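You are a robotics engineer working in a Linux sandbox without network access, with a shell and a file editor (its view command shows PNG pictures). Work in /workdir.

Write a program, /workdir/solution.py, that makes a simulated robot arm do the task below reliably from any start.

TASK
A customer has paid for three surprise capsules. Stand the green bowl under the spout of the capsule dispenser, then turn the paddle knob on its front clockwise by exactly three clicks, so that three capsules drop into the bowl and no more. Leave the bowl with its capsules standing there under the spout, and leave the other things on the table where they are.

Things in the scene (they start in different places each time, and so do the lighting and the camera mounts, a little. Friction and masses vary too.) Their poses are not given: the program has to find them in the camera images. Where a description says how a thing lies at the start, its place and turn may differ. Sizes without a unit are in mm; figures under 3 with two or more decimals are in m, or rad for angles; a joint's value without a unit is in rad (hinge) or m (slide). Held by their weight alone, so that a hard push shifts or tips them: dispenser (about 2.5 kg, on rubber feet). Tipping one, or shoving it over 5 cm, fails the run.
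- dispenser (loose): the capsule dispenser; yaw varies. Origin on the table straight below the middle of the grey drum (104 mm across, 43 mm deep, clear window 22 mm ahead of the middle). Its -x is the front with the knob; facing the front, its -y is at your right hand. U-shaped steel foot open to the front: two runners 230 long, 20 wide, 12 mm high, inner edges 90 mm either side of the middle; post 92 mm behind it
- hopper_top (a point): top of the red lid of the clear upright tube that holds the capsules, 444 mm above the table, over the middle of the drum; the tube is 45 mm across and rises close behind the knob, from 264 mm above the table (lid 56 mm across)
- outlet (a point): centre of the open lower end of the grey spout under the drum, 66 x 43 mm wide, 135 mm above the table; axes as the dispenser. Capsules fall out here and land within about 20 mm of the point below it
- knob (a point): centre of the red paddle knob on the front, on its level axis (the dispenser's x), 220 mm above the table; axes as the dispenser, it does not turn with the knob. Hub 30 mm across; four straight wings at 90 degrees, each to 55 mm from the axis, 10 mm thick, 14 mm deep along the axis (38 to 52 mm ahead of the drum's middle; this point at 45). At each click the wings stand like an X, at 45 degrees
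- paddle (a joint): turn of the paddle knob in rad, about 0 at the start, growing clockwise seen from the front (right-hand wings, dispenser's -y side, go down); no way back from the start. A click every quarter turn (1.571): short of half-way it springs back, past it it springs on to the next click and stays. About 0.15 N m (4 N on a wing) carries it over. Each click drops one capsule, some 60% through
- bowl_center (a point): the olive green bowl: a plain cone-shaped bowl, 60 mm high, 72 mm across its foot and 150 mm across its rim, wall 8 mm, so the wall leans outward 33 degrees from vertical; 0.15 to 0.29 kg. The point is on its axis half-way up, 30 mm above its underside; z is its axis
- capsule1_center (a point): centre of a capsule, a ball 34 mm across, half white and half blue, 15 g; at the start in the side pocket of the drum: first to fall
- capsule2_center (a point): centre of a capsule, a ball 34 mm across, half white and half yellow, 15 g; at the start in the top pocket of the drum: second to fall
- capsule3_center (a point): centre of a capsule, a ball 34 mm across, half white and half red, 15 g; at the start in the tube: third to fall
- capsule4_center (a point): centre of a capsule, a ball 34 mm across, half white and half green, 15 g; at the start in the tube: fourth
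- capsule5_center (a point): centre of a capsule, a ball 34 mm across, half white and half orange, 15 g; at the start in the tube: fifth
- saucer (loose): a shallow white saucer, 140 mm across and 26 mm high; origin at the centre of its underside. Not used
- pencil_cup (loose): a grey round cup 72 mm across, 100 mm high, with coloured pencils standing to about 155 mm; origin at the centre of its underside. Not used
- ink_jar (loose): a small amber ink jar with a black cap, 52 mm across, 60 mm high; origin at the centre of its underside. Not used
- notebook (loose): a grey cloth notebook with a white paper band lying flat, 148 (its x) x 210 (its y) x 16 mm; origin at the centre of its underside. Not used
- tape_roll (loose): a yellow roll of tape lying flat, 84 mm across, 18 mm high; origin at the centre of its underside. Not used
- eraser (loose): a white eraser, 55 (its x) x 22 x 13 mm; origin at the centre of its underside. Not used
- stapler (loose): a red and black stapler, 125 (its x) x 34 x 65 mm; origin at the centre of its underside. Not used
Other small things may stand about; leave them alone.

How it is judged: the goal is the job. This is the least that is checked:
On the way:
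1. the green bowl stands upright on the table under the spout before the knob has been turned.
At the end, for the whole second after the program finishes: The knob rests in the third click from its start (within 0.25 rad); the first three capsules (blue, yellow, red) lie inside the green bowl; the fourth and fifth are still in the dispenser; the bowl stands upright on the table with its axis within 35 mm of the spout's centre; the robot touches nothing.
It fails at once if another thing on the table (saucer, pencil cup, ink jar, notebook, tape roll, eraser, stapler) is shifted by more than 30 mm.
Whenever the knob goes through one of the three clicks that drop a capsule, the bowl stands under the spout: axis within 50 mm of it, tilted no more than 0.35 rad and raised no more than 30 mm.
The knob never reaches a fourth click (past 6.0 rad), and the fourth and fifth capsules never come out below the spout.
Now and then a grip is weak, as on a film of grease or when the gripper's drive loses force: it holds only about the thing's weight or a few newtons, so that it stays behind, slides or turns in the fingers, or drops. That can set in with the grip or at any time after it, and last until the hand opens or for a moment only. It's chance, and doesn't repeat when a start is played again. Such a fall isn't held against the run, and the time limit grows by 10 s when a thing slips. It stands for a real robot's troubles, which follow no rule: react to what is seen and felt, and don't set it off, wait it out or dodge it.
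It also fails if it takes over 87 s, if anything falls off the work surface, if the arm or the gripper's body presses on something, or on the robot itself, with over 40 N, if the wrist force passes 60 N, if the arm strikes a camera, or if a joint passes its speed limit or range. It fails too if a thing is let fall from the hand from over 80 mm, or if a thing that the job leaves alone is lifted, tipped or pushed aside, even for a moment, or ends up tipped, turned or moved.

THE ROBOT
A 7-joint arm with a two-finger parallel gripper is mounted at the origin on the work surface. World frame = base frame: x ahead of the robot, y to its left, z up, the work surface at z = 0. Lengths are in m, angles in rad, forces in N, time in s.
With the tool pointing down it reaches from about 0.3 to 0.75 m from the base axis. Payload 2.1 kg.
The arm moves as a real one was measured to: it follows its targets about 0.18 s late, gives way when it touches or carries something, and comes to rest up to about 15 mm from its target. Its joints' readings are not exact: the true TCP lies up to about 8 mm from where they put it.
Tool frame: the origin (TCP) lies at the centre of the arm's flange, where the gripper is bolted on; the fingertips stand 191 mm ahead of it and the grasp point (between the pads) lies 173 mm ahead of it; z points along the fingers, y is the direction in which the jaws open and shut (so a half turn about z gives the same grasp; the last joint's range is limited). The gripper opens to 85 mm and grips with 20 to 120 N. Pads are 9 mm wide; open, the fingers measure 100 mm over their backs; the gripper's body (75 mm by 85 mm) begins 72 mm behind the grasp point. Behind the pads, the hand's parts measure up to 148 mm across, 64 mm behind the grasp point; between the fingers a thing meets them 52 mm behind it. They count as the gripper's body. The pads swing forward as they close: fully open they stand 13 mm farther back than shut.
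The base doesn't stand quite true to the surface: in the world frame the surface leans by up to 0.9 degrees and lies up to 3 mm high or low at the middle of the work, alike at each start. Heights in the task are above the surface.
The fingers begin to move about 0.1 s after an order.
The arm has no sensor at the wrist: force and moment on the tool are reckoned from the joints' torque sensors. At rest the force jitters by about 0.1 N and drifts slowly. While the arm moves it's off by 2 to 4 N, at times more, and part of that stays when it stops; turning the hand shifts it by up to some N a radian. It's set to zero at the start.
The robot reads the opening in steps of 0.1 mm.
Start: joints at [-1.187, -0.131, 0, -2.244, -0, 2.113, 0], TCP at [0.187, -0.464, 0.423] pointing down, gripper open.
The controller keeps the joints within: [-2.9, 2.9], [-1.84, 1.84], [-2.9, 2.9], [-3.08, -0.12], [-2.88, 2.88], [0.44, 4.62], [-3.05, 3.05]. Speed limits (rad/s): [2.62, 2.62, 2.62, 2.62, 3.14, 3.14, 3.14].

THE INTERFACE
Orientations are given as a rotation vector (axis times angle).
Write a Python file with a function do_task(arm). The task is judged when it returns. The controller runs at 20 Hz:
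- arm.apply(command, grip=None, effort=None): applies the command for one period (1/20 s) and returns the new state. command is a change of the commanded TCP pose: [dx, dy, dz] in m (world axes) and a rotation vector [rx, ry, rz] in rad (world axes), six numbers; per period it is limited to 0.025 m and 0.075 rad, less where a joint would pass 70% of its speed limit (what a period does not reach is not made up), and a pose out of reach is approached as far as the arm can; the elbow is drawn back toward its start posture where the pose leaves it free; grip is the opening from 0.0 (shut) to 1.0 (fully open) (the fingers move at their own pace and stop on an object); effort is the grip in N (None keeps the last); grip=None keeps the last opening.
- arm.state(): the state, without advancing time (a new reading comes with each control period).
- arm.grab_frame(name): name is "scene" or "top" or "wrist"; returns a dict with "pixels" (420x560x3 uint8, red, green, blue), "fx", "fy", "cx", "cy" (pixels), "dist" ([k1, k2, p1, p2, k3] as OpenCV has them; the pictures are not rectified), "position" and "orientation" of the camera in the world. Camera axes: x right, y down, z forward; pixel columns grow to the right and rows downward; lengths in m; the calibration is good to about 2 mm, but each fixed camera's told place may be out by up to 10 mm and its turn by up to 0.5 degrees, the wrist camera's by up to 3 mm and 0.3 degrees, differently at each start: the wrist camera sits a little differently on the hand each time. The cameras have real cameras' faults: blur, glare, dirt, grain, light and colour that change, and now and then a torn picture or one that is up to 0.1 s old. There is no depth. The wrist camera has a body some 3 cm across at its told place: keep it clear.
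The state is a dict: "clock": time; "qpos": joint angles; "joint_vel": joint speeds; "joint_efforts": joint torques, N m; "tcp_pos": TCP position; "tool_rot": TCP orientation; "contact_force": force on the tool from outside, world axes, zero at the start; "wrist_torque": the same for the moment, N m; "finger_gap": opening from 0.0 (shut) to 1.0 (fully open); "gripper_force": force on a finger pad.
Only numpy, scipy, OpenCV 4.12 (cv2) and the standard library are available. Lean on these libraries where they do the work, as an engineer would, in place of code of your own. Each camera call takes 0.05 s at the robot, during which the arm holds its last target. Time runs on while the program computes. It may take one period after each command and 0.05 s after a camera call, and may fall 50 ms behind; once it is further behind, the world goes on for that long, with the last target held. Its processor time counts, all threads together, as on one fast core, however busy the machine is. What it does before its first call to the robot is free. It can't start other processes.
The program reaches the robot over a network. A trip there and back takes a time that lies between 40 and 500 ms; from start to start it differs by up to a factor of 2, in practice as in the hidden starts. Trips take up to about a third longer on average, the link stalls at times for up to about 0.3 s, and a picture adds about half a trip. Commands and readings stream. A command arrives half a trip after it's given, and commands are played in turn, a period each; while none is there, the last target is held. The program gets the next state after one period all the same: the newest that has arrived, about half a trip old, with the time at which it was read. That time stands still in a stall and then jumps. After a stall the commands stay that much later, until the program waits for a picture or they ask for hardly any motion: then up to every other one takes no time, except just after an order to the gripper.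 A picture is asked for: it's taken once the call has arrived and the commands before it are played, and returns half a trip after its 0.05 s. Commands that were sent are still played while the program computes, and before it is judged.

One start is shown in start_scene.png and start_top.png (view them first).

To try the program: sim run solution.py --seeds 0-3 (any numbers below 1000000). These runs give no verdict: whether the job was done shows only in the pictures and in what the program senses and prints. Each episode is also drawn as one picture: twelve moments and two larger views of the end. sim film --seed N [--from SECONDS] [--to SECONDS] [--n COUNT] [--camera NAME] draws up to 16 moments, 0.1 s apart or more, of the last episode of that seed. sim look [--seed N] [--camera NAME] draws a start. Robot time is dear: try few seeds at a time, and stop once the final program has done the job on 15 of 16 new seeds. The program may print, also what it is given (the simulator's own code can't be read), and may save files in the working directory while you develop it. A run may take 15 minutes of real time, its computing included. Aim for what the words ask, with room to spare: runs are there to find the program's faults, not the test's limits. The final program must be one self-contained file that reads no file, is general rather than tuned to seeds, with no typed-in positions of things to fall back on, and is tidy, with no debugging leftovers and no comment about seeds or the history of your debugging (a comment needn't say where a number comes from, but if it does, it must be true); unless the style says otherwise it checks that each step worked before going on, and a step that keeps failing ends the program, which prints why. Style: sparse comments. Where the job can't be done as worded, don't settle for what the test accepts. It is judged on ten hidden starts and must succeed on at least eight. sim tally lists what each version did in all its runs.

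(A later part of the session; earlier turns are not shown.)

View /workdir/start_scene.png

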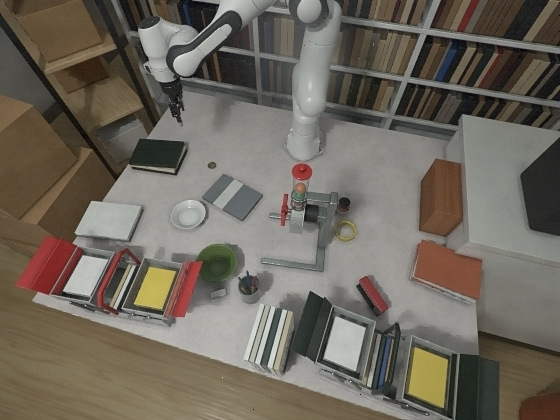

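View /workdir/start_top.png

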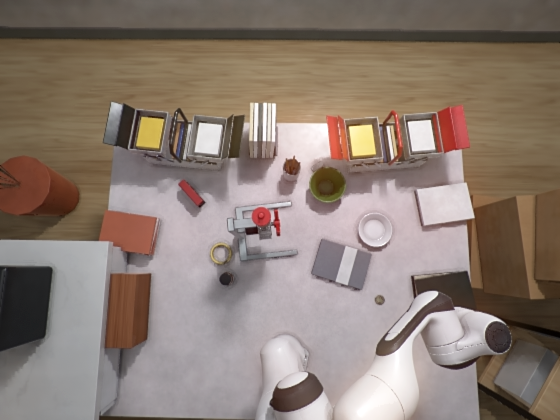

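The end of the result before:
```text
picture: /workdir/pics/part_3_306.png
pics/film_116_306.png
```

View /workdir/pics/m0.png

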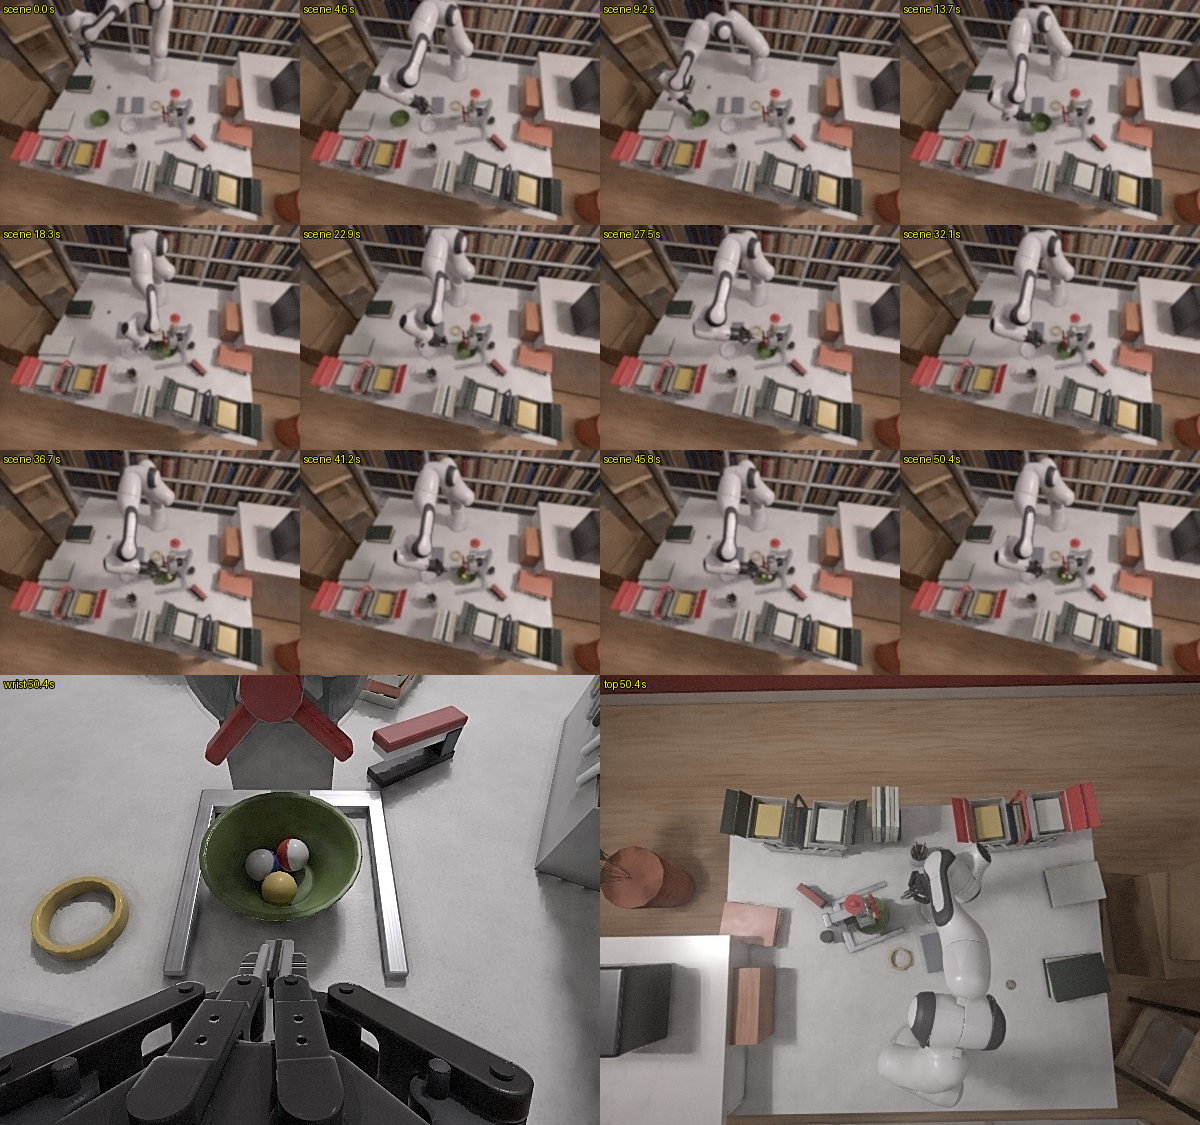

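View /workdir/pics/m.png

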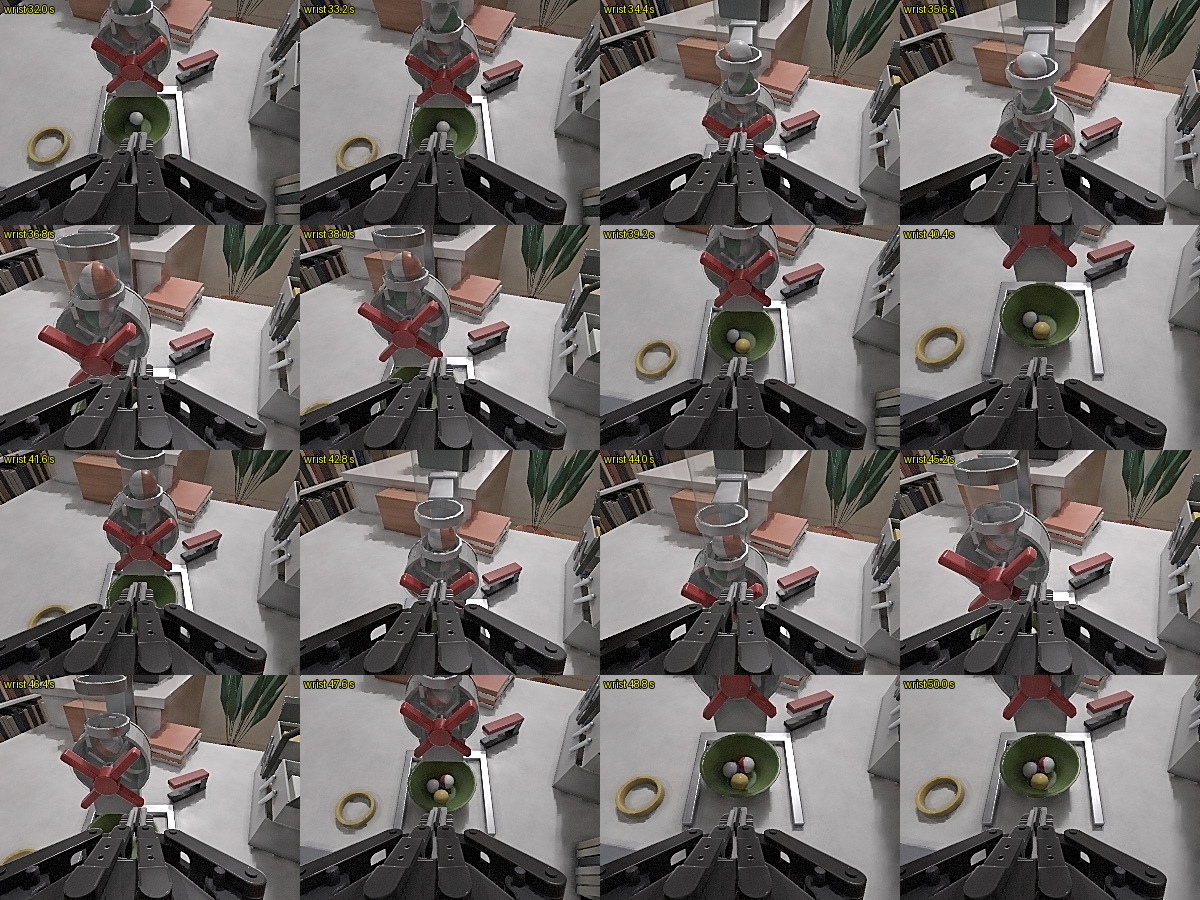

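```bash
cd /workdir && md5sum solution.py && sim run solution.py --seeds 308-315 2>&1 | tee data/final3.txt
```

```bash
cd /workdir && cat solution.py
```

```text
f5198e1c9297f318f391d5fc0b2f7d2a  solution.py
seed 308: ran (46.52 s)
  peaks (forces smoothed over 0.04 s; joint_speed as a share of its limit): {'wrist_N': 4.7, 'joint_speed': 0.44}
  printed:
     22.1 s  the bowl is 5 mm from the spout's axis, tilted 2 degrees
     31.6 s  click felt, capsules seen in the bowl: 1
     38.4 s  click felt, capsules seen in the bowl: 2
     45.1 s  click felt, capsules seen in the bowl: 3
     45.1 s  done, with the bowl 5 mm from the spout's axis
seed 309: ran (47.18 s, 0.06 s of it while the program computed)
  peaks (forces smoothed over 0.04 s; joint_speed as a share of its limit): {'wrist_N': 4.56, 'joint_speed': 0.34}
  printed:
     22.0 s  the bowl is 2 mm from the spout's axis, tilted 1 degrees
     31.6 s  click felt, capsules seen in the bowl: 1
     38.5 s  click felt, capsules seen in the bowl: 2
     45.7 s  click felt, capsules seen in the bowl: 3
     45.7 s  done, with the bowl 2 mm from the spout's axis
seed 310: ran (63.0 s, 0.05 s of it while the program computed)
  peaks (forces smoothed over 0.04 s; joint_speed as a share of its limit): {'wrist_N': 4.88, 'joint_speed': 0.31}
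  printed:
     16.5 s  the bowl slipped
     19.6 s  the bowl is 626 mm from the spout's axis, tilted 1 degrees
     37.3 s  the bowl is 6 mm from the spout's axis, tilted 1 degrees
     47.3 s  click felt, capsules seen in the bowl: 1
     54.3 s  click felt, capsules seen in the bowl: 2
     61.5 s  click felt, capsules seen in the bowl: 3
     61.5 s  done, with the bowl 6 mm from the spout's axis
seed 311: ran (49.13 s)
  peaks (forces smoothed over 0.04 s; joint_speed as a share of its limit): {'wrist_N': 4.59, 'joint_speed': 0.42}
  printed:
     23.3 s  the bowl is 1 mm from the spout's axis, tilted 1 degrees
     33.3 s  click felt, capsules seen in the bowl: 1
     40.6 s  click felt, capsules seen in the bowl: 2
     47.6 s  click felt, capsules seen in the bowl: 3
     47.6 s  done, with the bowl 1 mm from the spout's axis
seed 312: ran (52.79 s)
  peaks (forces smoothed over 0.04 s; joint_speed as a share of its limit): {'wrist_N': 4.62, 'joint_speed': 0.4}
  printed:
     24.9 s  the bowl is 14 mm from the spout's axis, tilted 1 degrees
     36.8 s  click felt, capsules seen in the bowl: 1
     44.0 s  click felt, capsules seen in the bowl: 2
     51.3 s  click felt, capsules seen in the bowl: 3
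     51.3 s  done, with the bowl 14 mm from the spout's axis
seed 313: ran (46.65 s)
  peaks (forces smoothed over 0.04 s; joint_speed as a share of its limit): {'wrist_N': 4.34, 'joint_speed': 0.42}
  printed:
     21.6 s  the bowl is 2 mm from the spout's axis, tilted 1 degrees
     31.4 s  click felt, capsules seen in the bowl: 1
     38.3 s  click felt, capsules seen in the bowl: 2
     45.2 s  click felt, capsules seen in the bowl: 3
     45.2 s  done, with the bowl 1 mm from the spout's axis
seed 314: ran (49.0 s)
  peaks (forces smoothed over 0.04 s; joint_speed as a share of its limit): {'wrist_N': 4.89, 'joint_speed': 0.31}
  printed:
     21.4 s  the bowl is 3 mm from the spout's axis, tilted 1 degrees
     31.1 s  click felt, capsules seen in the bowl: 1
     39.3 s  click felt, capsules seen in the bowl: 1
     47.6 s  click felt, capsules seen in the bowl: 2
    Stopped: the knob went through 3 clicks, but the bowl shows 2 capsules.
seed 315: ran (49.15 s)
  peaks (forces smoothed over 0.04 s; joint_speed as a share of its limit): {'wrist_N': 5.04, 'joint_speed': 0.41}
  printed:
     24.0 s  the bowl is 2 mm from the spout's axis, tilted 1 degrees
     34.1 s  click felt, capsules seen in the bowl: 1
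     40.9 s  click felt, capsules seen in the bowl: 2
     47.7 s  click felt, capsules seen in the bowl: 3
     47.7 s  done, with the bowl 3 mm from the spout's axis
seed 308 drawn, picture: /workdir/pics/film_124_308.png
seed 309 drawn, picture: /workdir/pics/film_124_309.png
seed 310 drawn, picture: /workdir/pics/film_124_310.png
seed 311 drawn, picture: /workdir/pics/film_124_311.png
seed 312 drawn, picture: /workdir/pics/film_124_312.png
seed 313 drawn, picture: /workdir/pics/film_124_313.png
seed 314 drawn, picture: /workdir/pics/film_124_314.png
seed 315 drawn, picture: /workdir/pics/film_124_315.png
8 run
```

```text
"""Stand the green bowl under the capsule dispenser and turn its knob by three clicks."""
from collections import deque, namedtuple

import cv2
import numpy as np
from scipy.spatial.transform import Rotation

DT = 0.05
UP = np.array([0.0, 0.0, 1.0])
SHOULDER = np.array([0.0, 0.0, 0.333])
GRASP_AHEAD, TIP_AHEAD, WRIST_BEHIND = 0.173, 0.018, 0.28
FULL_GAP = 0.085
# Modified Denavit-Hartenberg rows (a, d, alpha), and a rough model of how the arm gives way.
LINKS = [(0, 0.333, 0), (0, 0, -np.pi / 2), (0, 0.316, np.pi / 2), (0.0825, 0, np.pi / 2),
         (-0.0825, 0.384, -np.pi / 2), (0, 0, np.pi / 2), (0.088, 0.107, np.pi / 2)]
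JOINT_STIFFNESS = np.diag([40.0, 30, 50, 25, 35, 25, 10])
TOOL_STIFFNESS = np.diag([450.0] * 3 + [13.0] * 3)
JOINT_FRICTION = np.array([0.85, 1.0, 0.55, 1.15, 0.9, 0.4, 0.42])
JOINT_DAMPING = np.array([3.3, 5.2, 4.7, 4.2, 0.3, 1.0, 0.9])

LID_Z, LID_RADIUS = 0.442, 0.028
KNOB_AT = np.array([-0.045, 0.0, 0.220])
RIM_RADIUS, RIM_Z, WALL_LEAN = 0.075, 0.058, np.radians(33)
PINCH_RADIUS, PINCH_Z = 0.0585, 0.049
JAR_RADIUS, JAR_HEIGHT = 0.026, 0.06
CAPSULE_RADIUS_MM = 17
CLICKS = 3

JAW_GAP, GRIP_FORCE = 0.032, 70.0
EMPTY_GAP, FINGERTIP_GAP = 0.0015, 0.0028  # the reading shrinks as the wall slides toward the fingertips
CARRY_HEIGHT, HOVER_HEIGHT, GATE = 0.055, 0.014, 0.11
# Ways in under the spout, in the dispenser's frame: gate, goal, hand azimuths that clear the knob, cost.
ENTRIES = [((-GATE, 0), (0, 0), (-20, -15, -10, -5, 0, 5, 10, 15, 20), 0.0),
           ((0, -GATE), (0, -0.009), (60, 65), 0.5),
           ((0, GATE), (0, 0.009), (-60, -65), 0.5)]
MAX_OFF_SPOUT = 0.032
WATCH_TILT, STROKE_TILT = np.radians(43), np.radians(62)
STROKE_RADIUS, TIP_INSIDE, TIP_OUTSIDE = 0.040, 0.007, -0.035


Route = namedtuple("Route", "first last bend gate goal")


class Failure(Exception):
    """Ends the program."""


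class Mishap(Exception):
    """Ends one try at carrying the bowl."""


def turn(vector):
    return Rotation.from_rotvec(vector).as_matrix()


def rotvec(R):
    return Rotation.from_matrix(R).as_rotvec()


def heading(angle):
    return np.stack([np.cos(angle), np.sin(angle), np.zeros_like(angle)], -1)


def wrap(angle):
    return (angle + np.pi) % (2 * np.pi) - np.pi


def lean(axis):
    """The shortest rotation from the vertical to this direction."""
    return Rotation.align_vectors([axis], [UP])[0].as_matrix()


def tilt_of(R):
    return np.arccos(np.clip(R[2, 2], -1, 1))


def hand(azimuth, tilt, roll=0.0):
    """Fingers pointing along the azimuth, tilted from straight down; camera on top at no roll."""
    return turn(UP * azimuth) @ turn([0, -tilt, 0]) @ np.diag([-1.0, 1, -1]) @ turn(UP * roll)


def circle(radius, z, n):
    return radius * heading(np.linspace(0, 2 * np.pi, n, endpoint=False)) + UP * z


def box(xs, ys, zs):
    return np.array([[x, y, z] for x in xs for y in ys for z in zs])


# Shapes are lists of convex parts, each given by its corners.
BOWL = [np.vstack([circle(RIM_RADIUS, RIM_Z, 48), circle(0.036, 0, 32)])]
BOWL_REACHES = (24, 16, 10, 6, 3, 3)  # edge search per round of the fit, in pixels
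WING = np.vstack([box((-0.007, 0.007), (-0.002, 0.002), (-0.052, 0.052)),
                  box((-0.004, 0.004), (-0.005, 0.005), (-0.052, 0.052)),
                  box((-0.004, 0.004), (-0.002, 0.002), (-0.055, 0.055))])
LID = circle(LID_RADIUS, LID_Z, 16)
HUB = np.vstack([circle(0.015, z, 16) for z in (-0.011, 0.011)])[:, ::-1]
KNOB = [WING @ turn([a, 0, 0]) for a in (np.pi / 4, -np.pi / 4)] + [HUB]
DISPENSER_HEAD = np.vstack([box((-0.024, 0.024), (-0.036, 0.036), (0.133,)),
                            box((-0.054, 0.024), (-0.052, 0.052), (0.175, 0.27))])
GRIPPER = np.vstack([box((-0.006, 0.04), (-0.03, 0.03), (0.02,)),
                     box((-0.02, 0.04), (-0.076, 0.076), (-0.05, -0.09))])


# ---------------------------------------------------------------- vision

def sample(image, uv):
    grid = np.asarray(uv, np.float32)
    return cv2.remap(image, grid, None, cv2.INTER_LINEAR, borderMode=cv2.BORDER_REPLICATE)


def hull(uv):
    return cv2.convexHull(uv.astype(np.float32), returnPoints=False).ravel()


def inside(polygon, uv, margin):
    edge = np.roll(polygon, -1, 0) - polygon
    normal = np.c_[edge[:, 1], -edge[:, 0]] / np.linalg.norm(edge, axis=1)[:, None]
    return (((uv[:, None] - polygon) * normal).sum(-1) < margin).all(1)


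class View:
    """A picture with its calibration and its colour maps."""

    def __init__(self, frame):
        self.pos = np.array(frame["position"], float)
        self.R = turn(frame["orientation"])
        self.focal = np.array([frame["fx"], frame["fy"]])
        self.centre = np.array([frame["cx"], frame["cy"]])
        self.dist = np.array(frame["dist"], float)
        image = cv2.GaussianBlur(cv2.medianBlur(frame["pixels"], 3).astype(np.float32), (0, 0), 0.7)
        self.size = np.array(image.shape[1::-1])
        pixels = image[::6, ::6].reshape(-1, 3)
        light = pixels.mean(1)
        grey = (pixels.max(1) < 250) & (np.ptp(pixels, axis=1) < 0.3 * light) & (light > 90)
        if grey.sum() > 100:
            cast = np.median(pixels[grey] / light[grey, None], 0)
            image = np.where(image > 250, image, image / cast).astype(np.float32)
        self.image = image
        r, g, b = cv2.split(image)
        self.light = (r + g + b) / 3 + 20
        self.red = r - np.maximum(g, b)
        self.green = np.maximum(np.minimum(g - (r + b) / 2, 2 * (g - r)), 0)

    def project(self, points):
        q = (points - self.pos) @ self.R
        depth = np.maximum(q[..., 2], 1e-3)
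        x, y = q[..., 0] / depth, q[..., 1] / depth
        r2 = np.minimum(x * x + y * y, 1.6)
        k1, k2, p1, p2, k3 = self.dist
        radial = 1 + r2 * (k1 + r2 * (k2 + r2 * k3))
        u = x * radial + 2 * p1 * x * y + p2 * (r2 + 2 * x * x)
        v = y * radial + 2 * p2 * x * y + p1 * (r2 + 2 * y * y)
        return np.stack([u, v], -1) * self.focal + self.centre

    def mask(self, parts):
        mask = np.zeros(self.size[::-1], np.uint8)
        for part in parts:
            uv = self.project(part)
            cv2.fillConvexPoly(mask, np.round(uv[hull(uv)]).astype(np.int32), 1)
        return mask

    def centre_on(self, colour, shape, p, R, reach):
        """Shift a shape across the line of sight to where the colour matches it best."""
        mask = self.mask([part @ R.T + p for part in shape])[::2, ::2]
        if not mask.any():
            return p
        band = cv2.dilate(mask, np.ones((9, 9))) - mask
        n = reach // 2
        image = cv2.copyMakeBorder((colour / self.light)[::2, ::2], n, n, n, n, cv2.BORDER_CONSTANT)
        template = (mask / mask.sum() - band / band.sum()).astype(np.float32)
        best = cv2.minMaxLoc(cv2.matchTemplate(image, template, cv2.TM_CCORR))[3]
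        shift = 2 * (np.array(best) - n) / self.focal * ((p - self.pos) @ self.R[:, 2])
        return p + self.R[:, :2] @ shift

    def outline(self, shape, p, R, hidden):
        """Visible silhouette points of a shape, in its own frame, and their image normals."""
        corners = [self.project(part @ R.T + p) for part in shape]
        hulls = [hull(uv) for uv in corners]
        points, normals = [], []
        for k, (part, uv, h) in enumerate(zip(shape, corners, hulls)):
            h = np.r_[h, h[0]]
            edge = np.diff(uv[h], axis=0)
            length = np.linalg.norm(edge, axis=1)
            run = np.r_[0, np.cumsum(length)]
            t = np.linspace(0, run[-1], int(np.clip(run[-1] / 2.5, 20, 200)), endpoint=False)
            i = np.searchsorted(run, t, "right") - 1
            along = ((t - run[i]) / length[i])[:, None]
            pts = part[h[i]] * (1 - along) + part[h[i + 1]] * along
            at = self.project(pts @ R.T + p)
            seen = (at > 4).all(1) & (at < self.size - 5).all(1)
            for polygon in hidden + [corners[j][hulls[j]] for j in range(len(shape)) if j != k]:
                seen &= ~inside(polygon, at, 2)
            points.append(pts[seen])
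            normals.append((np.c_[edge[i, 1], -edge[i, 0]] / length[i, None])[seen])
        return np.vstack(points), np.vstack(normals)

    def fit(self, colour, shape, p0, R0, sigma, hidden=(), reaches=(16, 10, 6, 3, 3)):
        """Fit a silhouette to a colour's edges; returns the pose and the share of it that matches."""
        hidden = [uv[hull(uv)] for uv in map(self.project, hidden)]
        sigma = np.r_[sigma, 0.3]
        x = np.zeros(7)  # shift, turn, and the edges' bias in pixels

        def pose(x):
            return p0 + x[:3], turn(x[3:6]) @ R0

        def pixels(x):
            p, R = pose(x)
            return self.project(points @ R.T + p) + x[6] * normals

        for reach in reaches:
            points, normals = self.outline(shape, *pose(x), hidden)
            if len(points) < 25:
                return p0, R0, 0.0
            uv = pixels(x)
            t = np.arange(-reach - 1, reach + 1.1, 0.5)
            profile = sample(colour, uv[:, None] + t[:, None] * normals[:, None])
            drop, t = profile[:, :-4] - profile[:, 4:], t[2:-2]
            best = (drop * (1 - 0.3 * (t / reach) ** 2)).argmax(1)
            edges = uv + t[best, None] * normals
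            strength = drop.max(1)
            weight = np.clip(strength / max(0.5 * np.percentile(strength, 70), 4), 0, 1)
            for _ in range(4):
                uv = pixels(x)
                miss = ((uv - edges) * normals).sum(1)
                J = np.stack([((pixels(x + d) - uv) * normals).sum(1) for d in np.eye(7) * 1e-5], 1) / 1e-5
                w = weight ** 2 / (1 + (miss / max(reach / 4, 0.8)) ** 2) / 4
                x = x - np.linalg.solve(J.T @ (J * w[:, None]) + np.diag(sigma ** -2.0),
                                        J.T @ (w * miss) + x / sigma ** 2)
        return *pose(x), np.mean((np.abs(miss) < 1.8) & (weight > 0.4))

    def count_capsules(self, bowl):
        """Count capsule-sized circles with edges on opposite sides, on the floor of the bowl."""
        centre = bowl + UP * 0.026
        millimetres = np.mgrid[-72:73, -72:73].transpose(1, 2, 0)
        plane = centre + 0.001 * millimetres @ lean(self.pos - centre)[:, :2].T
        patch = cv2.GaussianBlur(np.log(sample(self.image, self.project(plane)) + 15), (0, 0), 1)
        down, right = cv2.Sobel(patch, -1, 0, 1) / 8, cv2.Sobel(patch, -1, 1, 0) / 8
        score = 0.0
        for u in circle(1, 0, 32)[:16, :2]:
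            radial = np.linalg.norm(down * u[0] + right * u[1], axis=-1)
            across = np.linalg.norm(down * u[1] - right * u[0], axis=-1)
            vote = cv2.dilate(np.maximum(radial - 1.5 * across, 0) / (radial + 0.06), np.ones((3, 3)))
            offset = np.round(CAPSULE_RADIUS_MM * u).astype(int)
            score = score + np.sqrt(np.roll(vote, offset, (0, 1)) * np.roll(vote, -offset, (0, 1))) / 16
        score *= np.linalg.norm(millimetres, axis=-1) < 52
        count = 0
        while score.max() > 0.39:
            cv2.circle(score, cv2.minMaxLoc(score)[3], 24, 0, -1)
            count += 1
        return count


class Survey:
    """Rough places of things, from the two fixed cameras."""
    CELL = 0.004
    GRID = np.stack(np.meshgrid(np.arange(0.15, 0.85, CELL), np.arange(-0.65, 0.65, CELL), [0.0],
                                indexing="ij"), -1)[:, :, 0]

    def __init__(self, arm):
        self.views = [View(arm.grab_frame(name)) for name in ("top", "scene")]

    def plan(self, view, image, z):
        return sample(image, view.project(self.GRID + UP * z))

    def disc(self, colour, z, radius, band):
        n = int((radius + band) / self.CELL) + 3
        distance = np.hypot(*np.mgrid[-n:n + 1, -n:n + 1]) * self.CELL
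        core = distance < 0.9 * radius
        around = (distance > 1.1 * radius) & (distance < 1.1 * radius + band)
        kernel = core / core.sum() - around / around.sum()
        score = 1.0
        for view in self.views:
            contrast = cv2.filter2D(self.plan(view, getattr(view, colour) / view.light, z), -1, kernel)
            score = score * (np.maximum(cv2.dilate(contrast, np.ones((3, 3))), 0) + 0.01)
        score = np.sqrt(cv2.GaussianBlur(score, (0, 0), 1))
        return self.GRID[np.unravel_index(score.argmax(), score.shape)].copy(), score.max()

    def bowl(self):
        place, score = self.disc("green", 0.055, 0.072, 0.02)
        return place if score > 0.04 else None

    @staticmethod
    def under_lid(view, place):
        """The dispenser's place as this camera sees it, which cancels most of the camera's own error."""
        lid = view.centre_on(view.red, [LID], place, np.eye(3), 8) + UP * LID_Z
        return view.pos + (lid - view.pos) * (LID_Z - view.pos[2]) / (lid[2] - view.pos[2]) - UP * LID_Z

    def knob_contrast(self, view, place, yaws):
        """For each yaw, how much redder the knob's wings are than their surroundings, the lid left out."""
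        place = self.under_lid(view, place)
        redness = np.maximum(view.red / view.light, 0)
        redness *= 1 - cv2.dilate(view.mask([LID + place]), np.ones((5, 5)))
        cross = np.array([KNOB_AT + [0, a, s * a] for a in np.linspace(-0.035, 0.035, 11) for s in (1, -1)])
        frames = np.array([turn(UP * yaw).T for yaw in yaws])

        def redness_at(shift, image):
            return np.sqrt(sample(image, view.project((cross + shift) @ frames + place)) + 0.01).mean(1)

        beside = [redness_at([x, 0, 0], redness) for x in (-0.03, 0.03)]
        return np.maximum(redness_at(0, cv2.dilate(redness, np.ones((3, 3)))) - np.mean(beside, 0), 0)

    def dispenser(self):
        """Its place and yaw, or None unless one yaw stands out."""
        place, score = self.disc("red", LID_Z, LID_RADIUS, 0.012)
        yaws = np.radians(np.arange(-180, 180, 3))
        contrast = sum(self.knob_contrast(view, place, yaws) for view in self.views)
        yaw = yaws[contrast.argmax()]
        rival = contrast[np.abs(wrap(yaws - yaw)) > 1.2].max()
        return (place, yaw) if score > 0.12 and contrast.max() > max(1.3 * rival, 0.4) else None

    def dark_spots(self, view, light, z, radius, clear):
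        """How much darker each place is than nearly all of a ring around it."""
        light = self.plan(view, np.log(light + 20), z)
        offsets = np.round(circle(clear / self.CELL, 0, 12)[:, :2]).astype(int)
        around = np.sort([np.roll(cv2.blur(light, (4, 4)), o, (0, 1)) for o in offsets], 0)[1]
        return np.maximum(around - cv2.GaussianBlur(light, (0, 0), 0.4 * radius / self.CELL), 0)

    def tall_things(self):
        """Places and weights of dark spots on which both cameras agree well above the table."""
        spots = [cv2.dilate(self.dark_spots(v, v.image.min(2), 0.09, 0.035, 0.06), np.ones((3, 3)))
                 for v in self.views]
        score = cv2.GaussianBlur(np.sqrt(spots[0] * spots[1]), (3, 3), 0)
        peaks = (score == cv2.dilate(score, np.ones((15, 15)))) & (score > 0.22)
        return self.GRID[peaks], np.clip((score[peaks] - 0.22) / 0.18, 0, 1) ** 2
< truncated lines 326-519 >
...* self.yaw).T + self.origin

    def off_spout(self, place):
        return np.linalg.norm((place - self.origin)[:2])

    def survey(self):
        """Locate the dispenser and the tall things roughly, and return the bowl's place."""
        for _ in range(4):
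            survey = Survey(self.arm)
            bowl, dispenser = survey.bowl(), survey.dispenser()
            if bowl is not None and dispenser is not None:
                break
        else:
            raise Failure("the fixed cameras do not clearly show the bowl, the dispenser and its knob")
        self.origin, self.yaw = dispenser
        places, weights = survey.tall_things()
        other = ((np.linalg.norm(places - bowl, axis=1) > 0.095)
                 & (np.linalg.norm(places - self.origin, axis=1) > 0.12))
        self.jar = survey.jar_in_front(self.origin, self.yaw, bowl)
        self.obstacles = places[other], weights[other]
        return bowl

    def knob_azimuth(self):
        """As square to the knob as the arm's reach allows."""
        options = self.yaw + np.radians(np.arange(-12, 36))
        cost = 0.1 * np.abs(options - self.yaw)
        for back in (0.30, 0.35):
            cost += strain(self.origin + UP * 0.38 - back * heading(options))
        return options[cost.argmin()]

    def watch(self, arch=0.0):
        """Go to where the wrist camera sees the knob and the place under the spout, and locate the knob."""
        azimuth, knob = self.knob_azimuth(), self.in_world(KNOB_AT)
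        self.robot.set_gap(0)
        self.robot.move(knob - 0.114 * heading(azimuth), hand(azimuth, WATCH_TILT), speed=0.25, arch=arch)
        for offset in (0, 0.3, -0.3, 0):
            view, gripper = self.robot.look()
            R = turn(UP * (self.yaw + offset))
            p = view.centre_on(view.red, KNOB, knob, R, 70)
            p, R, match = view.fit(view.red, KNOB, p, R, [0.02] * 3 + [0.03, 0.03, 0.12], [gripper])
            if match > 0.65 and np.linalg.norm(p - knob) < 0.05 and tilt_of(R) < 0.2:
                break
        else:
            raise Failure("the wrist camera does not show the knob resting in a click")
        self.yaw += wrap(np.arctan2(R[1, 0], R[0, 0]) - self.yaw)
        self.origin = p - turn(UP * self.yaw) @ KNOB_AT
        return view

    # ------------------------------------------------------------ the bowl

    def past_gate(self, place):
        return self.off_spout(place) < GATE + 0.02

    def plan_route(self, place, axis=UP):
        return min((self.route_by(entry, place, axis) for entry in ENTRIES), key=lambda r: r[0])[1]

    def clear_of_jar(self, goal):
        """The goal in the world, moved as far as need be from the jar, but not against the post."""
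        goal = self.in_world(np.r_[goal, 0])
        if self.jar is None:
            return goal
        options = box(np.arange(-0.026, 0.011, 0.002), np.arange(-0.026, 0.027, 0.002), (0,))
        options = self.in_world(options[np.linalg.norm(options, axis=1) < MAX_OFF_SPOUT - 0.006])
        room = np.linalg.norm(options - self.origin - self.jar, axis=1) - RIM_RADIUS - JAR_RADIUS
        return options[np.argmin(np.linalg.norm(options - goal, axis=1) + 6 * np.maximum(0.006 - room, 0))]

    def route_by(self, entry, place, axis):
        """The cheapest route by this entry: the hand's azimuth at both ends and the bend of the way."""
        gate, goal, azimuths, cost = entry
        near = self.past_gate(place)
        gate = place + UP * 0.022 if near else self.in_world(np.r_[gate, CARRY_HEIGHT])
        goal = self.clear_of_jar(goal) + UP * HOVER_HEIGHT
        last = self.yaw + np.radians(azimuths)
        first = [0.0] if near else self.yaw + np.radians(np.arange(-120, 61, 10))
        first, last, bend = [a.ravel() for a in np.meshgrid(first, last, np.linspace(-0.3, 0.3, 7))]
        first = last if near else first
        u = np.minimum(np.linspace(0, 1.5, 19), 1)[:, None]
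        centres = curve(np.r_[place[:2], gate[2]], gate, bend[:, None], u[..., None])
        centres[12:] = np.linspace(gate, goal, 7)[:, None]
        back = -heading(first + u * (last - first))
        wrists = centres + back * (PINCH_RADIUS + WRIST_BEHIND * np.sin(WALL_LEAN)) + UP * 0.28

        cost += 0.1 * np.abs(last - self.yaw) + 0.03 * np.abs(first - last) + 0.1 * np.abs(bend)
        cost += 2 * (strain(wrists).max(0) + strain(wrists[-1]) + strain(wrists[0] + 0.08 * (back[0] + UP)))
        cost += 3 * np.maximum(back[0] @ axis - 0.22, 0)  # a leaning bowl is not gripped on its low side
        places, weights = self.obstacles
        for behind, room in ((0.0, 0.15), (0.15, 0.12)):
            distance = np.linalg.norm(((centres + behind * back)[:, :, None] - places)[..., :2], axis=-1)
            cost += 15 * (np.maximum(room - distance, 0) * weights).mean(0).sum(-1)
        if self.jar is not None:
            jar = self.origin + self.jar
            lift = centres[..., 2] - self.origin[2]
            for behind, room in ((0.0, RIM_RADIUS - lift * np.tan(WALL_LEAN)), (0.1, 0.02 - lift / 2)):
                distance = np.linalg.norm((centres + behind * back - jar)[..., :2], axis=-1)
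                cost += 10 * np.maximum(room + JAR_RADIUS + 0.02 - distance, 0).sum(0)
        best = cost.argmin()
        return cost[best], Route(first[best], last[best], bend[best], gate, goal)

    def find_bowl(self, guess, azimuth):
        for attempt in range(4):
            guess = np.r_[guess[:2], self.origin[2]]
            p, R = pinch(guess, np.eye(3), azimuth)
            goal = p - 0.15 * R[:, 2] + 0.025 * R[:, 0]
            self.robot.set_gap(JAW_GAP)
            self.robot.move(goal, R, arch=0.12 * np.linalg.norm((goal - self.robot.p)[:2]))
            view, gripper = self.robot.look()
            p = view.centre_on(view.green, BOWL, guess, np.eye(3), 140)
            p, R, match = view.fit(view.green, BOWL, p, np.eye(3), [0.03] * 3 + [0.2, 0.2, 0.01],
                                   [gripper, self.in_world(DISPENSER_HEAD)], BOWL_REACHES)
            # A rim bleached by glare looks small, and so too far away: below the table.
            sunk = max(guess[2] - 0.005 - p[2], 0)
            sight = view.pos - p - UP * RIM_Z
            p = p + sight * sunk / sight[2]
            if match > 0.6 and sunk < 0.04 and p[2] - guess[2] < 0.045 and tilt_of(R) < 0.7:
                if np.linalg.norm(p - guess) < 0.06:
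                    return p, R
                guess = p
            elif attempt:
                rough = Survey(self.arm).bowl()
                guess = guess if rough is None else rough
            azimuth = self.plan_route(guess).first
        raise Failure("the wrist camera does not show the bowl standing on the table")

    def grip_wall(self, place, R, azimuth):
        robot = self.robot
        grasp, Q = pinch(place, R, azimuth)
        robot.move(grasp - 0.05 * Q[:, 2], Q)
        robot.settle(0.004, 0.8)
        if not robot.move(grasp, speed=0.06, stop=robot.pushed(10)):
            raise Mishap("the fingers met something on the way to the bowl's wall")
        robot.settle(0.003, 0.6)
        self.blocked = robot.pushed(14)
        robot.set_gap(0)
        robot.wait_for_fingers()
        if not EMPTY_GAP < robot.gap < 0.012:
            raise Mishap("the fingers did not close on the bowl's wall")
        self.held, self.held_gap = (Q.T @ (place - grasp), Q.T @ R), robot.gap

    def fingers_gave(self):
        return abs(self.robot.gap - self.held_gap) > 0.0012

    def hand_for(self, place, azimuth):
        """The hand's pose that holds the bowl upright at this place."""
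        offset, R = self.held
        Q = hand(azimuth, WALL_LEAN, -np.pi / 2)
        Q = lean(Q @ R[:, 2]).T @ Q
        return place - Q @ offset, Q

    def check_hold(self, leeway):
        """Look how the bowl sits in the hand. True if it has shifted but can still be carried."""
        for _ in range(2):
            view, gripper = self.robot.look()
            p, Q = self.robot.pose()
            due, due_R = p + Q @ self.held[0], Q @ self.held[1]
            place, R, match = view.fit(view.green, BOWL, due, due_R, [0.008] * 3 + [0.12, 0.12, 0.01],
                                       [gripper], BOWL_REACHES)
            moved = max(np.linalg.norm(place - due), 0.1 * tilt_of(due_R.T @ R))
            if match > 0.5 and moved < leeway and self.robot.gap > EMPTY_GAP:
                # Only half of the rim shows, so a small difference alone may be the fit's own error.
                if moved < 0.016 and not self.fingers_gave():
                    return False
                self.held, self.held_gap = (Q.T @ (place - p), Q.T @ R), self.robot.gap
                return True
        raise Mishap("the bowl slipped")

    def haul(self, way, seconds, leeway):
        """Carry the bowl along way(0..1) -> (place, azimuth); stop and look whenever the fingers give."""
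        robot = self.robot
        reached = 0.0

        def path(u):
            nonlocal reached
            reached = resumed + u * (1 - resumed)
            return self.hand_for(*way(reached))

        for _ in range(5):
            resumed = reached
            arrived = robot.follow(path, seconds * np.sqrt(1 - resumed) + DT,
                                   lambda: self.fingers_gave() or self.blocked())
            if not arrived and self.blocked():
                raise Mishap("the bowl or the hand met something")
            if self.check_hold(leeway):
                robot.move(*self.hand_for(*way(reached)), speed=0.05)
            if arrived:
                return
        raise Mishap("the bowl keeps shifting in the fingers")

    def carry(self, place, R, route):
        """Grip the bowl on the side away from the dispenser and stand it under the spout."""
        robot = self.robot
        first, last, bend, gate, goal = route
        self.grip_wall(place, R, first)
        near = self.past_gate(place)
        raised = gate if near else np.r_[place[:2], max(gate[2], place[2] + 0.035)]
        if tilt_of(R) > 0.05:
            place = (place + raised) / 2
        robot.move(*self.hand_for(place, first), speed=0.04)
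        self.haul(lambda u: (curve(place, raised, 0, u), first), 0.8, 0.02)
        if robot.state["gripper_force"] < 0.4 * GRIP_FORCE or robot.gap < FINGERTIP_GAP:
            raise Mishap("the grip is too weak or too shallow to set out with")
        if not near:
            seconds = max(np.linalg.norm(gate - raised) / 0.14, abs(last - first) / 0.45, 1.2)
            self.haul(lambda u: (curve(raised, gate, bend, u), first + u * (last - first)), seconds, 0.035)
        self.haul(lambda u: (curve(gate, goal, 0, u), last), 1.7, 0.035)
        robot.settle(0.003, 0.6)
        robot.lower(HOVER_HEIGHT + 0.005)

    def put_down(self):
        """After a mishap, lower whatever is still between the fingers until it stands."""
        robot = self.robot
        robot.hold(0.3)
        if robot.grip == 0 and robot.gap > EMPTY_GAP:
            robot.lower(max(robot.p[2] - self.origin[2] - PINCH_Z, 0))

    def release(self):
        """Let go and back off; returns where the bowl should be and the hand's azimuth."""
        robot = self.robot
        fingers = robot.R[:, 2]
        azimuth = np.arctan2(fingers[1], fingers[0])
        guess = robot.p + PINCH_RADIUS * heading(azimuth)
        robot.set_gap(JAW_GAP)
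        robot.wait_for_fingers()
        robot.move(robot.p - 0.06 * fingers, speed=0.09)
        return guess, azimuth

    def place_bowl(self, guess):
        place, R = self.find_bowl(guess, self.plan_route(guess).first)
        for _ in range(4):
            route = self.plan_route(place, R[:, 2])
            try:
                self.carry(place, R, route)
            except Mishap as mishap:
                self.say(mishap)
                self.put_down()
            place, R = self.find_bowl(*self.release())
            self.say(f"the bowl is {self.off_spout(place) * 1000:.0f} mm from the spout's axis, "
                     f"tilted {np.degrees(tilt_of(R)):.0f} degrees")
            miss = np.linalg.norm((place - route.goal)[:2])
            if miss < 0.018 and self.off_spout(place) < MAX_OFF_SPOUT - 0.002 and tilt_of(R) < 0.12:
                return place
        raise Failure("the bowl could not be stood under the spout")

    # ------------------------------------------------------------ the knob

    def stroke(self):
        """Sweep the upper right wing down with the shut fingertips. True if a click was felt."""
        robot = self.robot
        R = hand(self.knob_azimuth(), STROKE_TILT)
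        frame = turn(UP * self.yaw)
        top, end = np.radians(90), np.radians(-12)
        angles, forces = [], []

        def at(depth, angle):
            tip = KNOB_AT + [depth, -STROKE_RADIUS * np.cos(angle), STROKE_RADIUS * np.sin(angle)]
            return self.in_world(tip) - TIP_AHEAD * R[:, 2]

        def feel():
            p, Q = robot.pose()
            tip = (p + TIP_AHEAD * Q[:, 2] - self.origin) @ frame - KNOB_AT
            angles.append(np.degrees(np.arctan2(tip[2], -tip[1])))
            forces.append(robot.force @ frame)
            return np.linalg.norm(forces[-1] - forces[0]) > 14

        robot.move(at(TIP_OUTSIDE, top), R)
        robot.settle(0.003, 0.8)
        if robot.move(at(TIP_INSIDE, top), speed=0.05, stop=robot.pushed(7)):
            robot.settle(0.003, 0.6)
            if robot.follow(lambda u: (at(TIP_INSIDE, top + u * (end - top)), R), 1.7, feel):
                robot.follow(lambda u: (robot.p, R), 0.6, feel)
        robot.move(robot.p - (TIP_INSIDE - TIP_OUTSIDE) * frame[:, 0], speed=0.08)
        return felt_click(np.array(angles), np.array(forces))

    def dispense(self, bowl):
        self.watch()
        clicks = 0
        for _ in range(CLICKS + 2):
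            if self.off_spout(bowl) > MAX_OFF_SPOUT:
                raise Failure("the dispenser has moved away from over the bowl")
            felt = self.stroke()
            seen = self.watch().count_capsules(bowl)
            if seen != clicks + 1:
                self.robot.move(self.robot.p - UP * 0.06)  # to see farther under the spout
                seen = self.robot.look()[0].count_capsules(bowl)
            self.say(f"click {'felt' if felt else 'not felt'}, capsules seen in the bowl: {seen}")
            # Either sign counts, since a stroke too many cannot be taken back.
            if felt or seen > clicks:
                clicks += 1
            if clicks == CLICKS:
                break
        else:
            raise Failure(f"the knob went through only {clicks} clicks")
        if seen != CLICKS:
            raise Failure(f"the knob went through {CLICKS} clicks, but the bowl shows {seen} capsules")
        self.say(f"done, with the bowl {self.off_spout(bowl) * 1000:.0f} mm from the spout's axis")


def do_task(arm):
    try:
        Job(arm).run()
    except Failure as failure:
        print(f"Stopped: {failure}.")
```

View /workdir/pics/film_124_314.png

View /workdir/pics/film_124_310.png

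```bash
cd /workdir && ls pics/film_*_3[01]?.png; python3 -c "
import cv2
print(cv2.imread('pics/film_124_310.png').shape)"; cat data/final2.txt | head -80; sim tally
```

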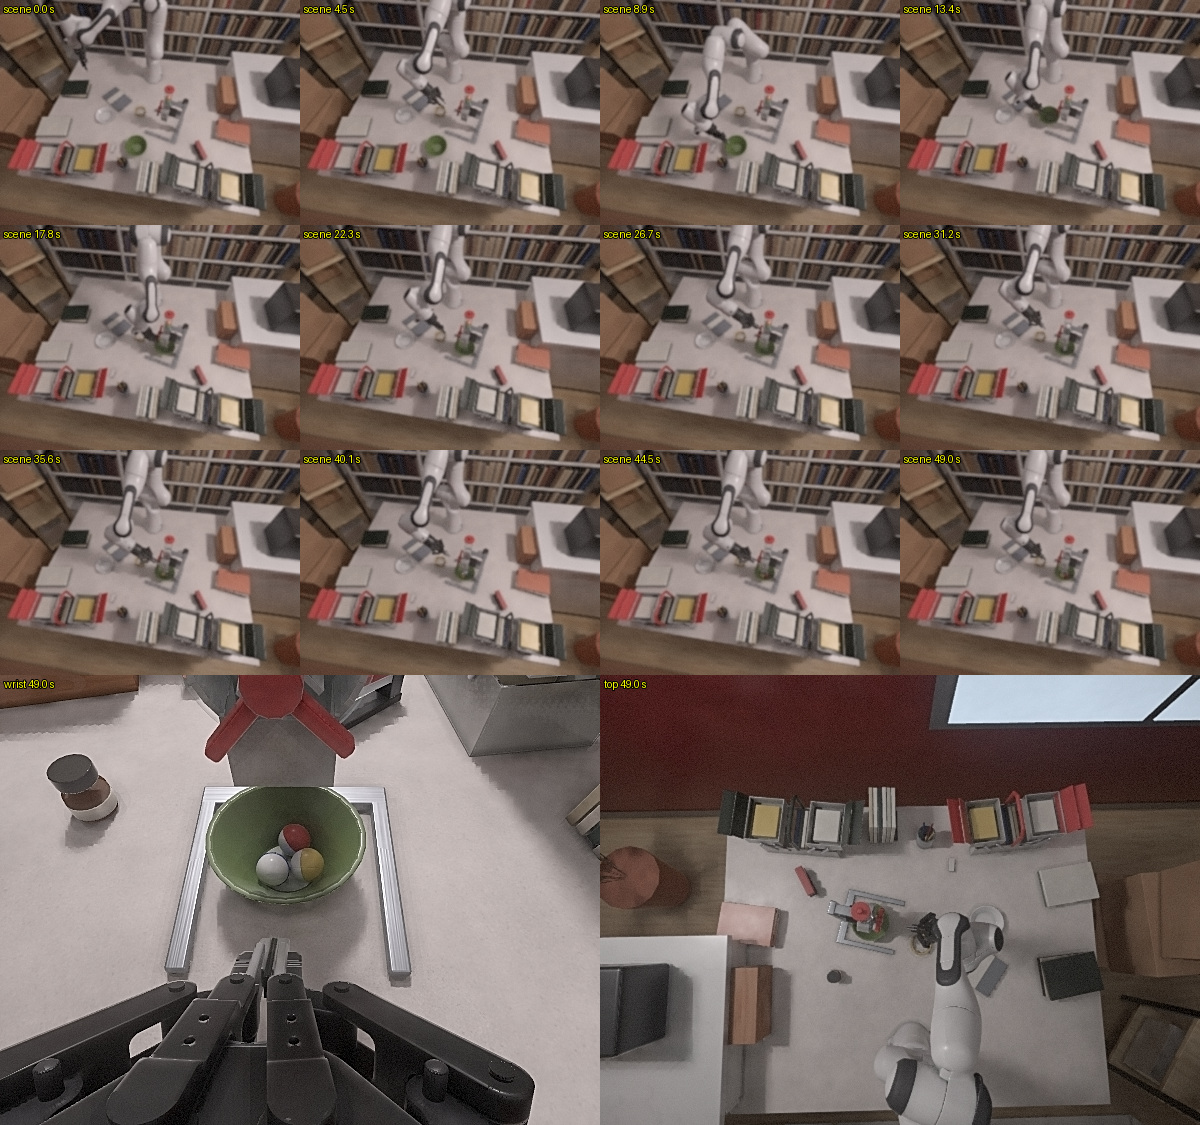

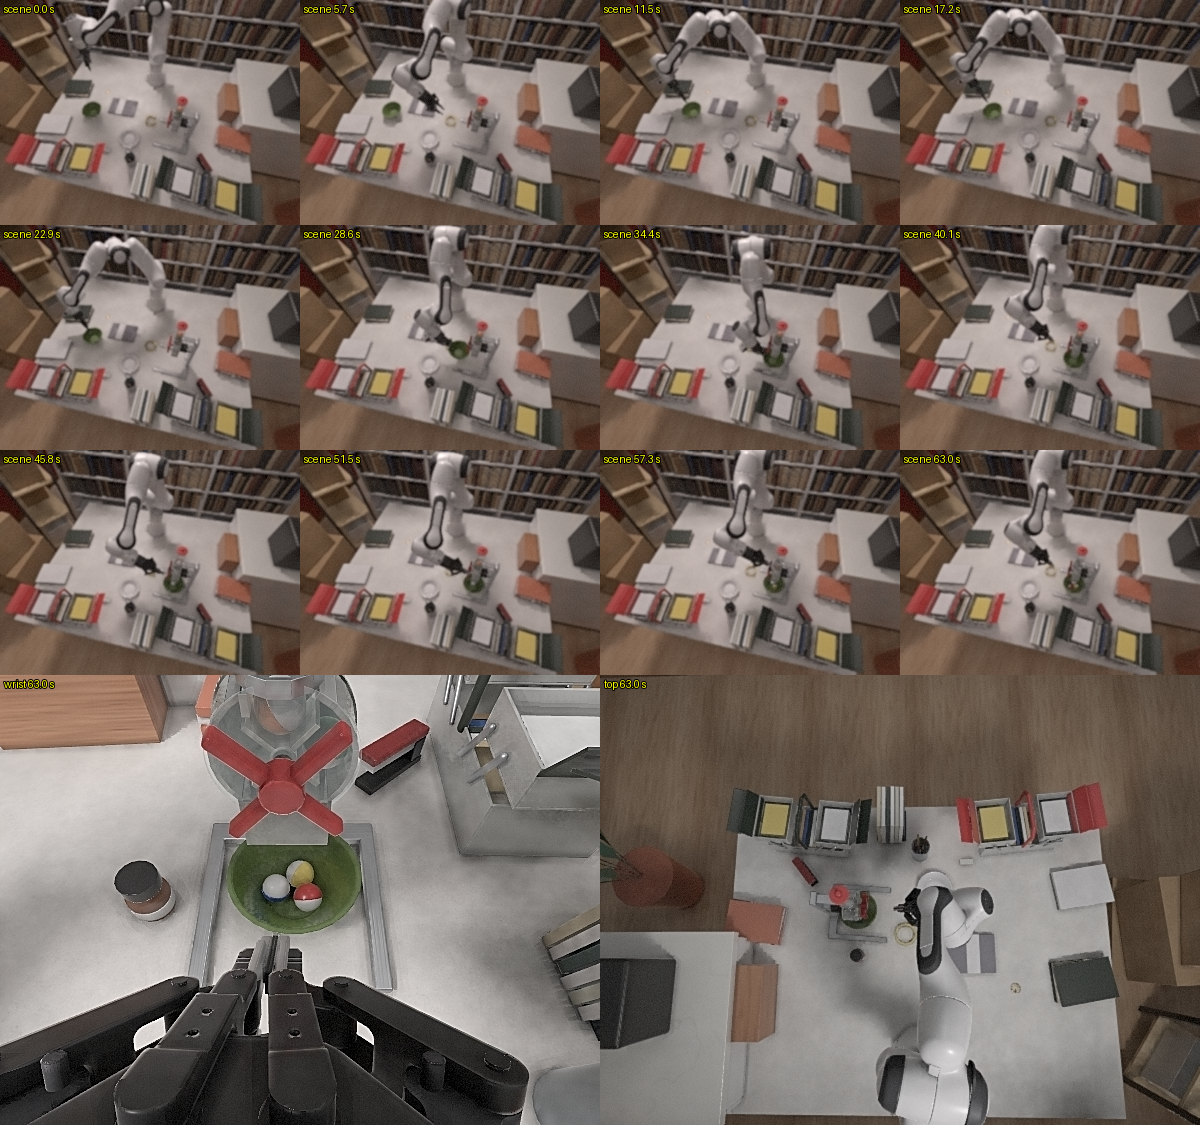

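```text
pics/film_116_300.png
pics/film_116_301.png
pics/film_116_302.png
pics/film_116_303.png
pics/film_116_304.png
pics/film_116_305.png
pics/film_116_306.png
pics/film_116_307.png
pics/film_124_308.png
pics/film_124_309.png
pics/film_124_310.png
pics/film_124_311.png
pics/film_124_312.png
pics/film_124_313.png
pics/film_124_314.png
pics/film_124_315.png
(1125, 1200, 3)
seed 300: ran (52.56 s, 0.05 s of it while the program computed)
  peaks (forces smoothed over 0.04 s; joint_speed as a share of its limit): {'wrist_N': 4.51, 'joint_speed': 0.33}
  printed:
     26.2 s  the bowl is 6 mm from the spout's axis, tilted 1 degrees
     36.3 s  click felt, capsules seen in the bowl: 1
     43.4 s  click felt, capsules seen in the bowl: 2
     51.1 s  click felt, capsules seen in the bowl: 3
     51.1 s  done, with the bowl 7 mm from the spout's axis
seed 301: ran (51.53 s, 0.07 s of it while the program computed)
  peaks (forces smoothed over 0.04 s; joint_speed as a share of its limit): {'wrist_N': 4.93, 'joint_speed': 0.35}
  printed:
     24.3 s  the bowl is 6 mm from the spout's axis, tilted 1 degrees
     34.6 s  click felt, capsules seen in the bowl: 1
     43.0 s  click felt, capsules seen in the bowl: 2
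     50.1 s  click felt, capsules seen in the bowl: 3
     50.1 s  done, with the bowl 5 mm from the spout's axis
seed 302: ran (48.08 s, 0.05 s of it while the program computed)
  peaks (forces smoothed over 0.04 s; joint_speed as a share of its limit): {'wrist_N': 4.68, 'joint_speed': 0.39}
  printed:
     22.0 s  the bowl is 3 mm from the spout's axis, tilted 0 degrees
     32.3 s  click felt, capsules seen in the bowl: 1
     39.6 s  click felt, capsules seen in the bowl: 2
     46.6 s  click felt, capsules seen in the bowl: 3
     46.6 s  done, with the bowl 3 mm from the spout's axis
seed 303: ran (46.67 s, 0.08 s of it while the program computed)
  peaks (forces smoothed over 0.04 s; joint_speed as a share of its limit): {'wrist_N': 4.53, 'joint_speed': 0.37}
  printed:
     20.7 s  the bowl is 5 mm from the spout's axis, tilted 1 degrees
     31.3 s  click felt, capsules seen in the bowl: 1
     38.3 s  click felt, capsules seen in the bowl: 2
     45.2 s  click felt, capsules seen in the bowl: 3
     45.2 s  done, with the bowl 4 mm from the spout's axis
seed 304: ran (49.93 s)
  peaks (forces smoothed over 0.04 s; joint_speed as a share of its limit): {'wrist_N': 8.16, 'joint_speed': 0.34}
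  printed:
     24.2 s  the bowl is 3 mm from the spout's axis, tilted 1 degrees
     34.3 s  click felt, capsules seen in the bowl: 1
     41.3 s  click felt, capsules seen in the bowl: 2
     48.4 s  click felt, capsules seen in the bowl: 3
     48.4 s  done, with the bowl 5 mm from the spout's axis
seed 305: ran (46.09 s, 0.06 s of it while the program computed)
  peaks (forces smoothed over 0.04 s; joint_speed as a share of its limit): {'wrist_N': 4.59, 'joint_speed': 0.39}
  printed:
     20.9 s  the bowl is 2 mm from the spout's axis, tilted 1 degrees
     30.9 s  click felt, capsules seen in the bowl: 1
     37.8 s  click felt, capsules seen in the bowl: 2
     44.6 s  click felt, capsules seen in the bowl: 3
     44.6 s  done, with the bowl 1 mm from the spout's axis
seed 306: ran (50.35 s)
  peaks (forces smoothed over 0.04 s; joint_speed as a share of its limit): {'wrist_N': 5.11, 'joint_speed': 0.34}
  printed:
     23.0 s  the bowl is 13 mm from the spout's axis, tilted 1 degrees
     32.6 s  click felt, capsules seen in the bowl: 1
     40.6 s  click felt, capsules seen in the bowl: 1
     48.9 s  click felt, capsules seen in the bowl: 2
    Stopped: the knob went through 3 clicks, but the bowl shows 2 capsules.
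seed 307: ran (50.44 s)
  peaks (forces smoothed over 0.04 s; joint_speed as a share of its limit): {'wrist_N': 6.1, 'joint_speed': 0.36}
  printed:
     24.3 s  the bowl is 6 mm from the spout's axis, tilted 1 degrees
     34.1 s  click felt, capsules seen in the bowl: 1
     40.9 s  click felt, capsules seen in the bowl: 2
     49.0 s  click felt, capsules seen in the bowl: 3
     49.0 s  done, with the bowl 6 mm from the spout's axis
seed 300 drawn, picture: /workdir/pics/film_116_300.png
seed 301 drawn, picture: /workdir/pics/film_116_301.png
seed 302 drawn, picture: /workdir/pics/film_116_302.png
seed 303 drawn, picture: /workdir/pics/film_116_303.png
seed 304 drawn, picture: /workdir/pics/film_116_304.png
seed 305 drawn, picture: /workdir/pics/film_116_305.png
seed 306 drawn, picture: /workdir/pics/film_116_306.png
seed 307 drawn, picture: /workdir/pics/film_116_307.png
8 run
versions 1-9: 87 runs
version 10, dev/full.py: 1 runs, on seeds 16; peak wrist force 5 N, highest fall 125 mm, largest shift of a thing to be left alone 0 mm
version 11, dev/full.py: 1 runs, on seeds 12; peak wrist force 9 N, highest fall 137 mm, largest shift of a thing to be left alone 25 mm
version 12, dev/full.py: 1 runs, on seeds 11; peak wrist force 14 N, highest fall 115 mm, largest shift of a thing to be left alone 2 mm
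version 13, dev/full.py: 1 runs, on seeds 10; peak wrist force 18 N, highest fall 124 mm, largest shift of a thing to be left alone 0 mm
version 14, dev/full.py: 1 runs, on seeds 10; peak wrist force 10 N, highest fall 128 mm, largest shift of a thing to be left alone 0 mm
version 15, dev/full.py: 1 runs, on seeds 4; peak wrist force 5 N, highest fall 116 mm, largest shift of a thing to be left alone 37 mm
version 16, dev/full.py: 1 runs, on seeds 11; peak wrist force 13 N, highest fall 134 mm, largest shift of a thing to be left alone 0 mm
version 17, dev/full.py: 1 runs, on seeds 4; peak wrist force 11 N, highest fall 129 mm, largest shift of a thing to be left alone 19 mm
version 18, dev/full.py: 1 runs, on seeds 12; peak wrist force 5 N, highest fall 112 mm, largest shift of a thing to be left alone 6 mm
version 19, solution.py: 8 runs, on seeds 100-107; peak wrist force 36 N, highest fall 147 mm, largest shift of a thing to be left alone 3 mm
version 20, dev/full.py: 4 runs, on seeds 100,103,210,221; peak wrist force 6 N, highest fall 146 mm, largest shift of a thing to be left alone 0 mm
version 21, solution.py as it stands: 16 runs, on seeds 300-315; peak wrist force 8 N, highest fall 144 mm, largest shift of a thing to be left alone 0 mm
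```

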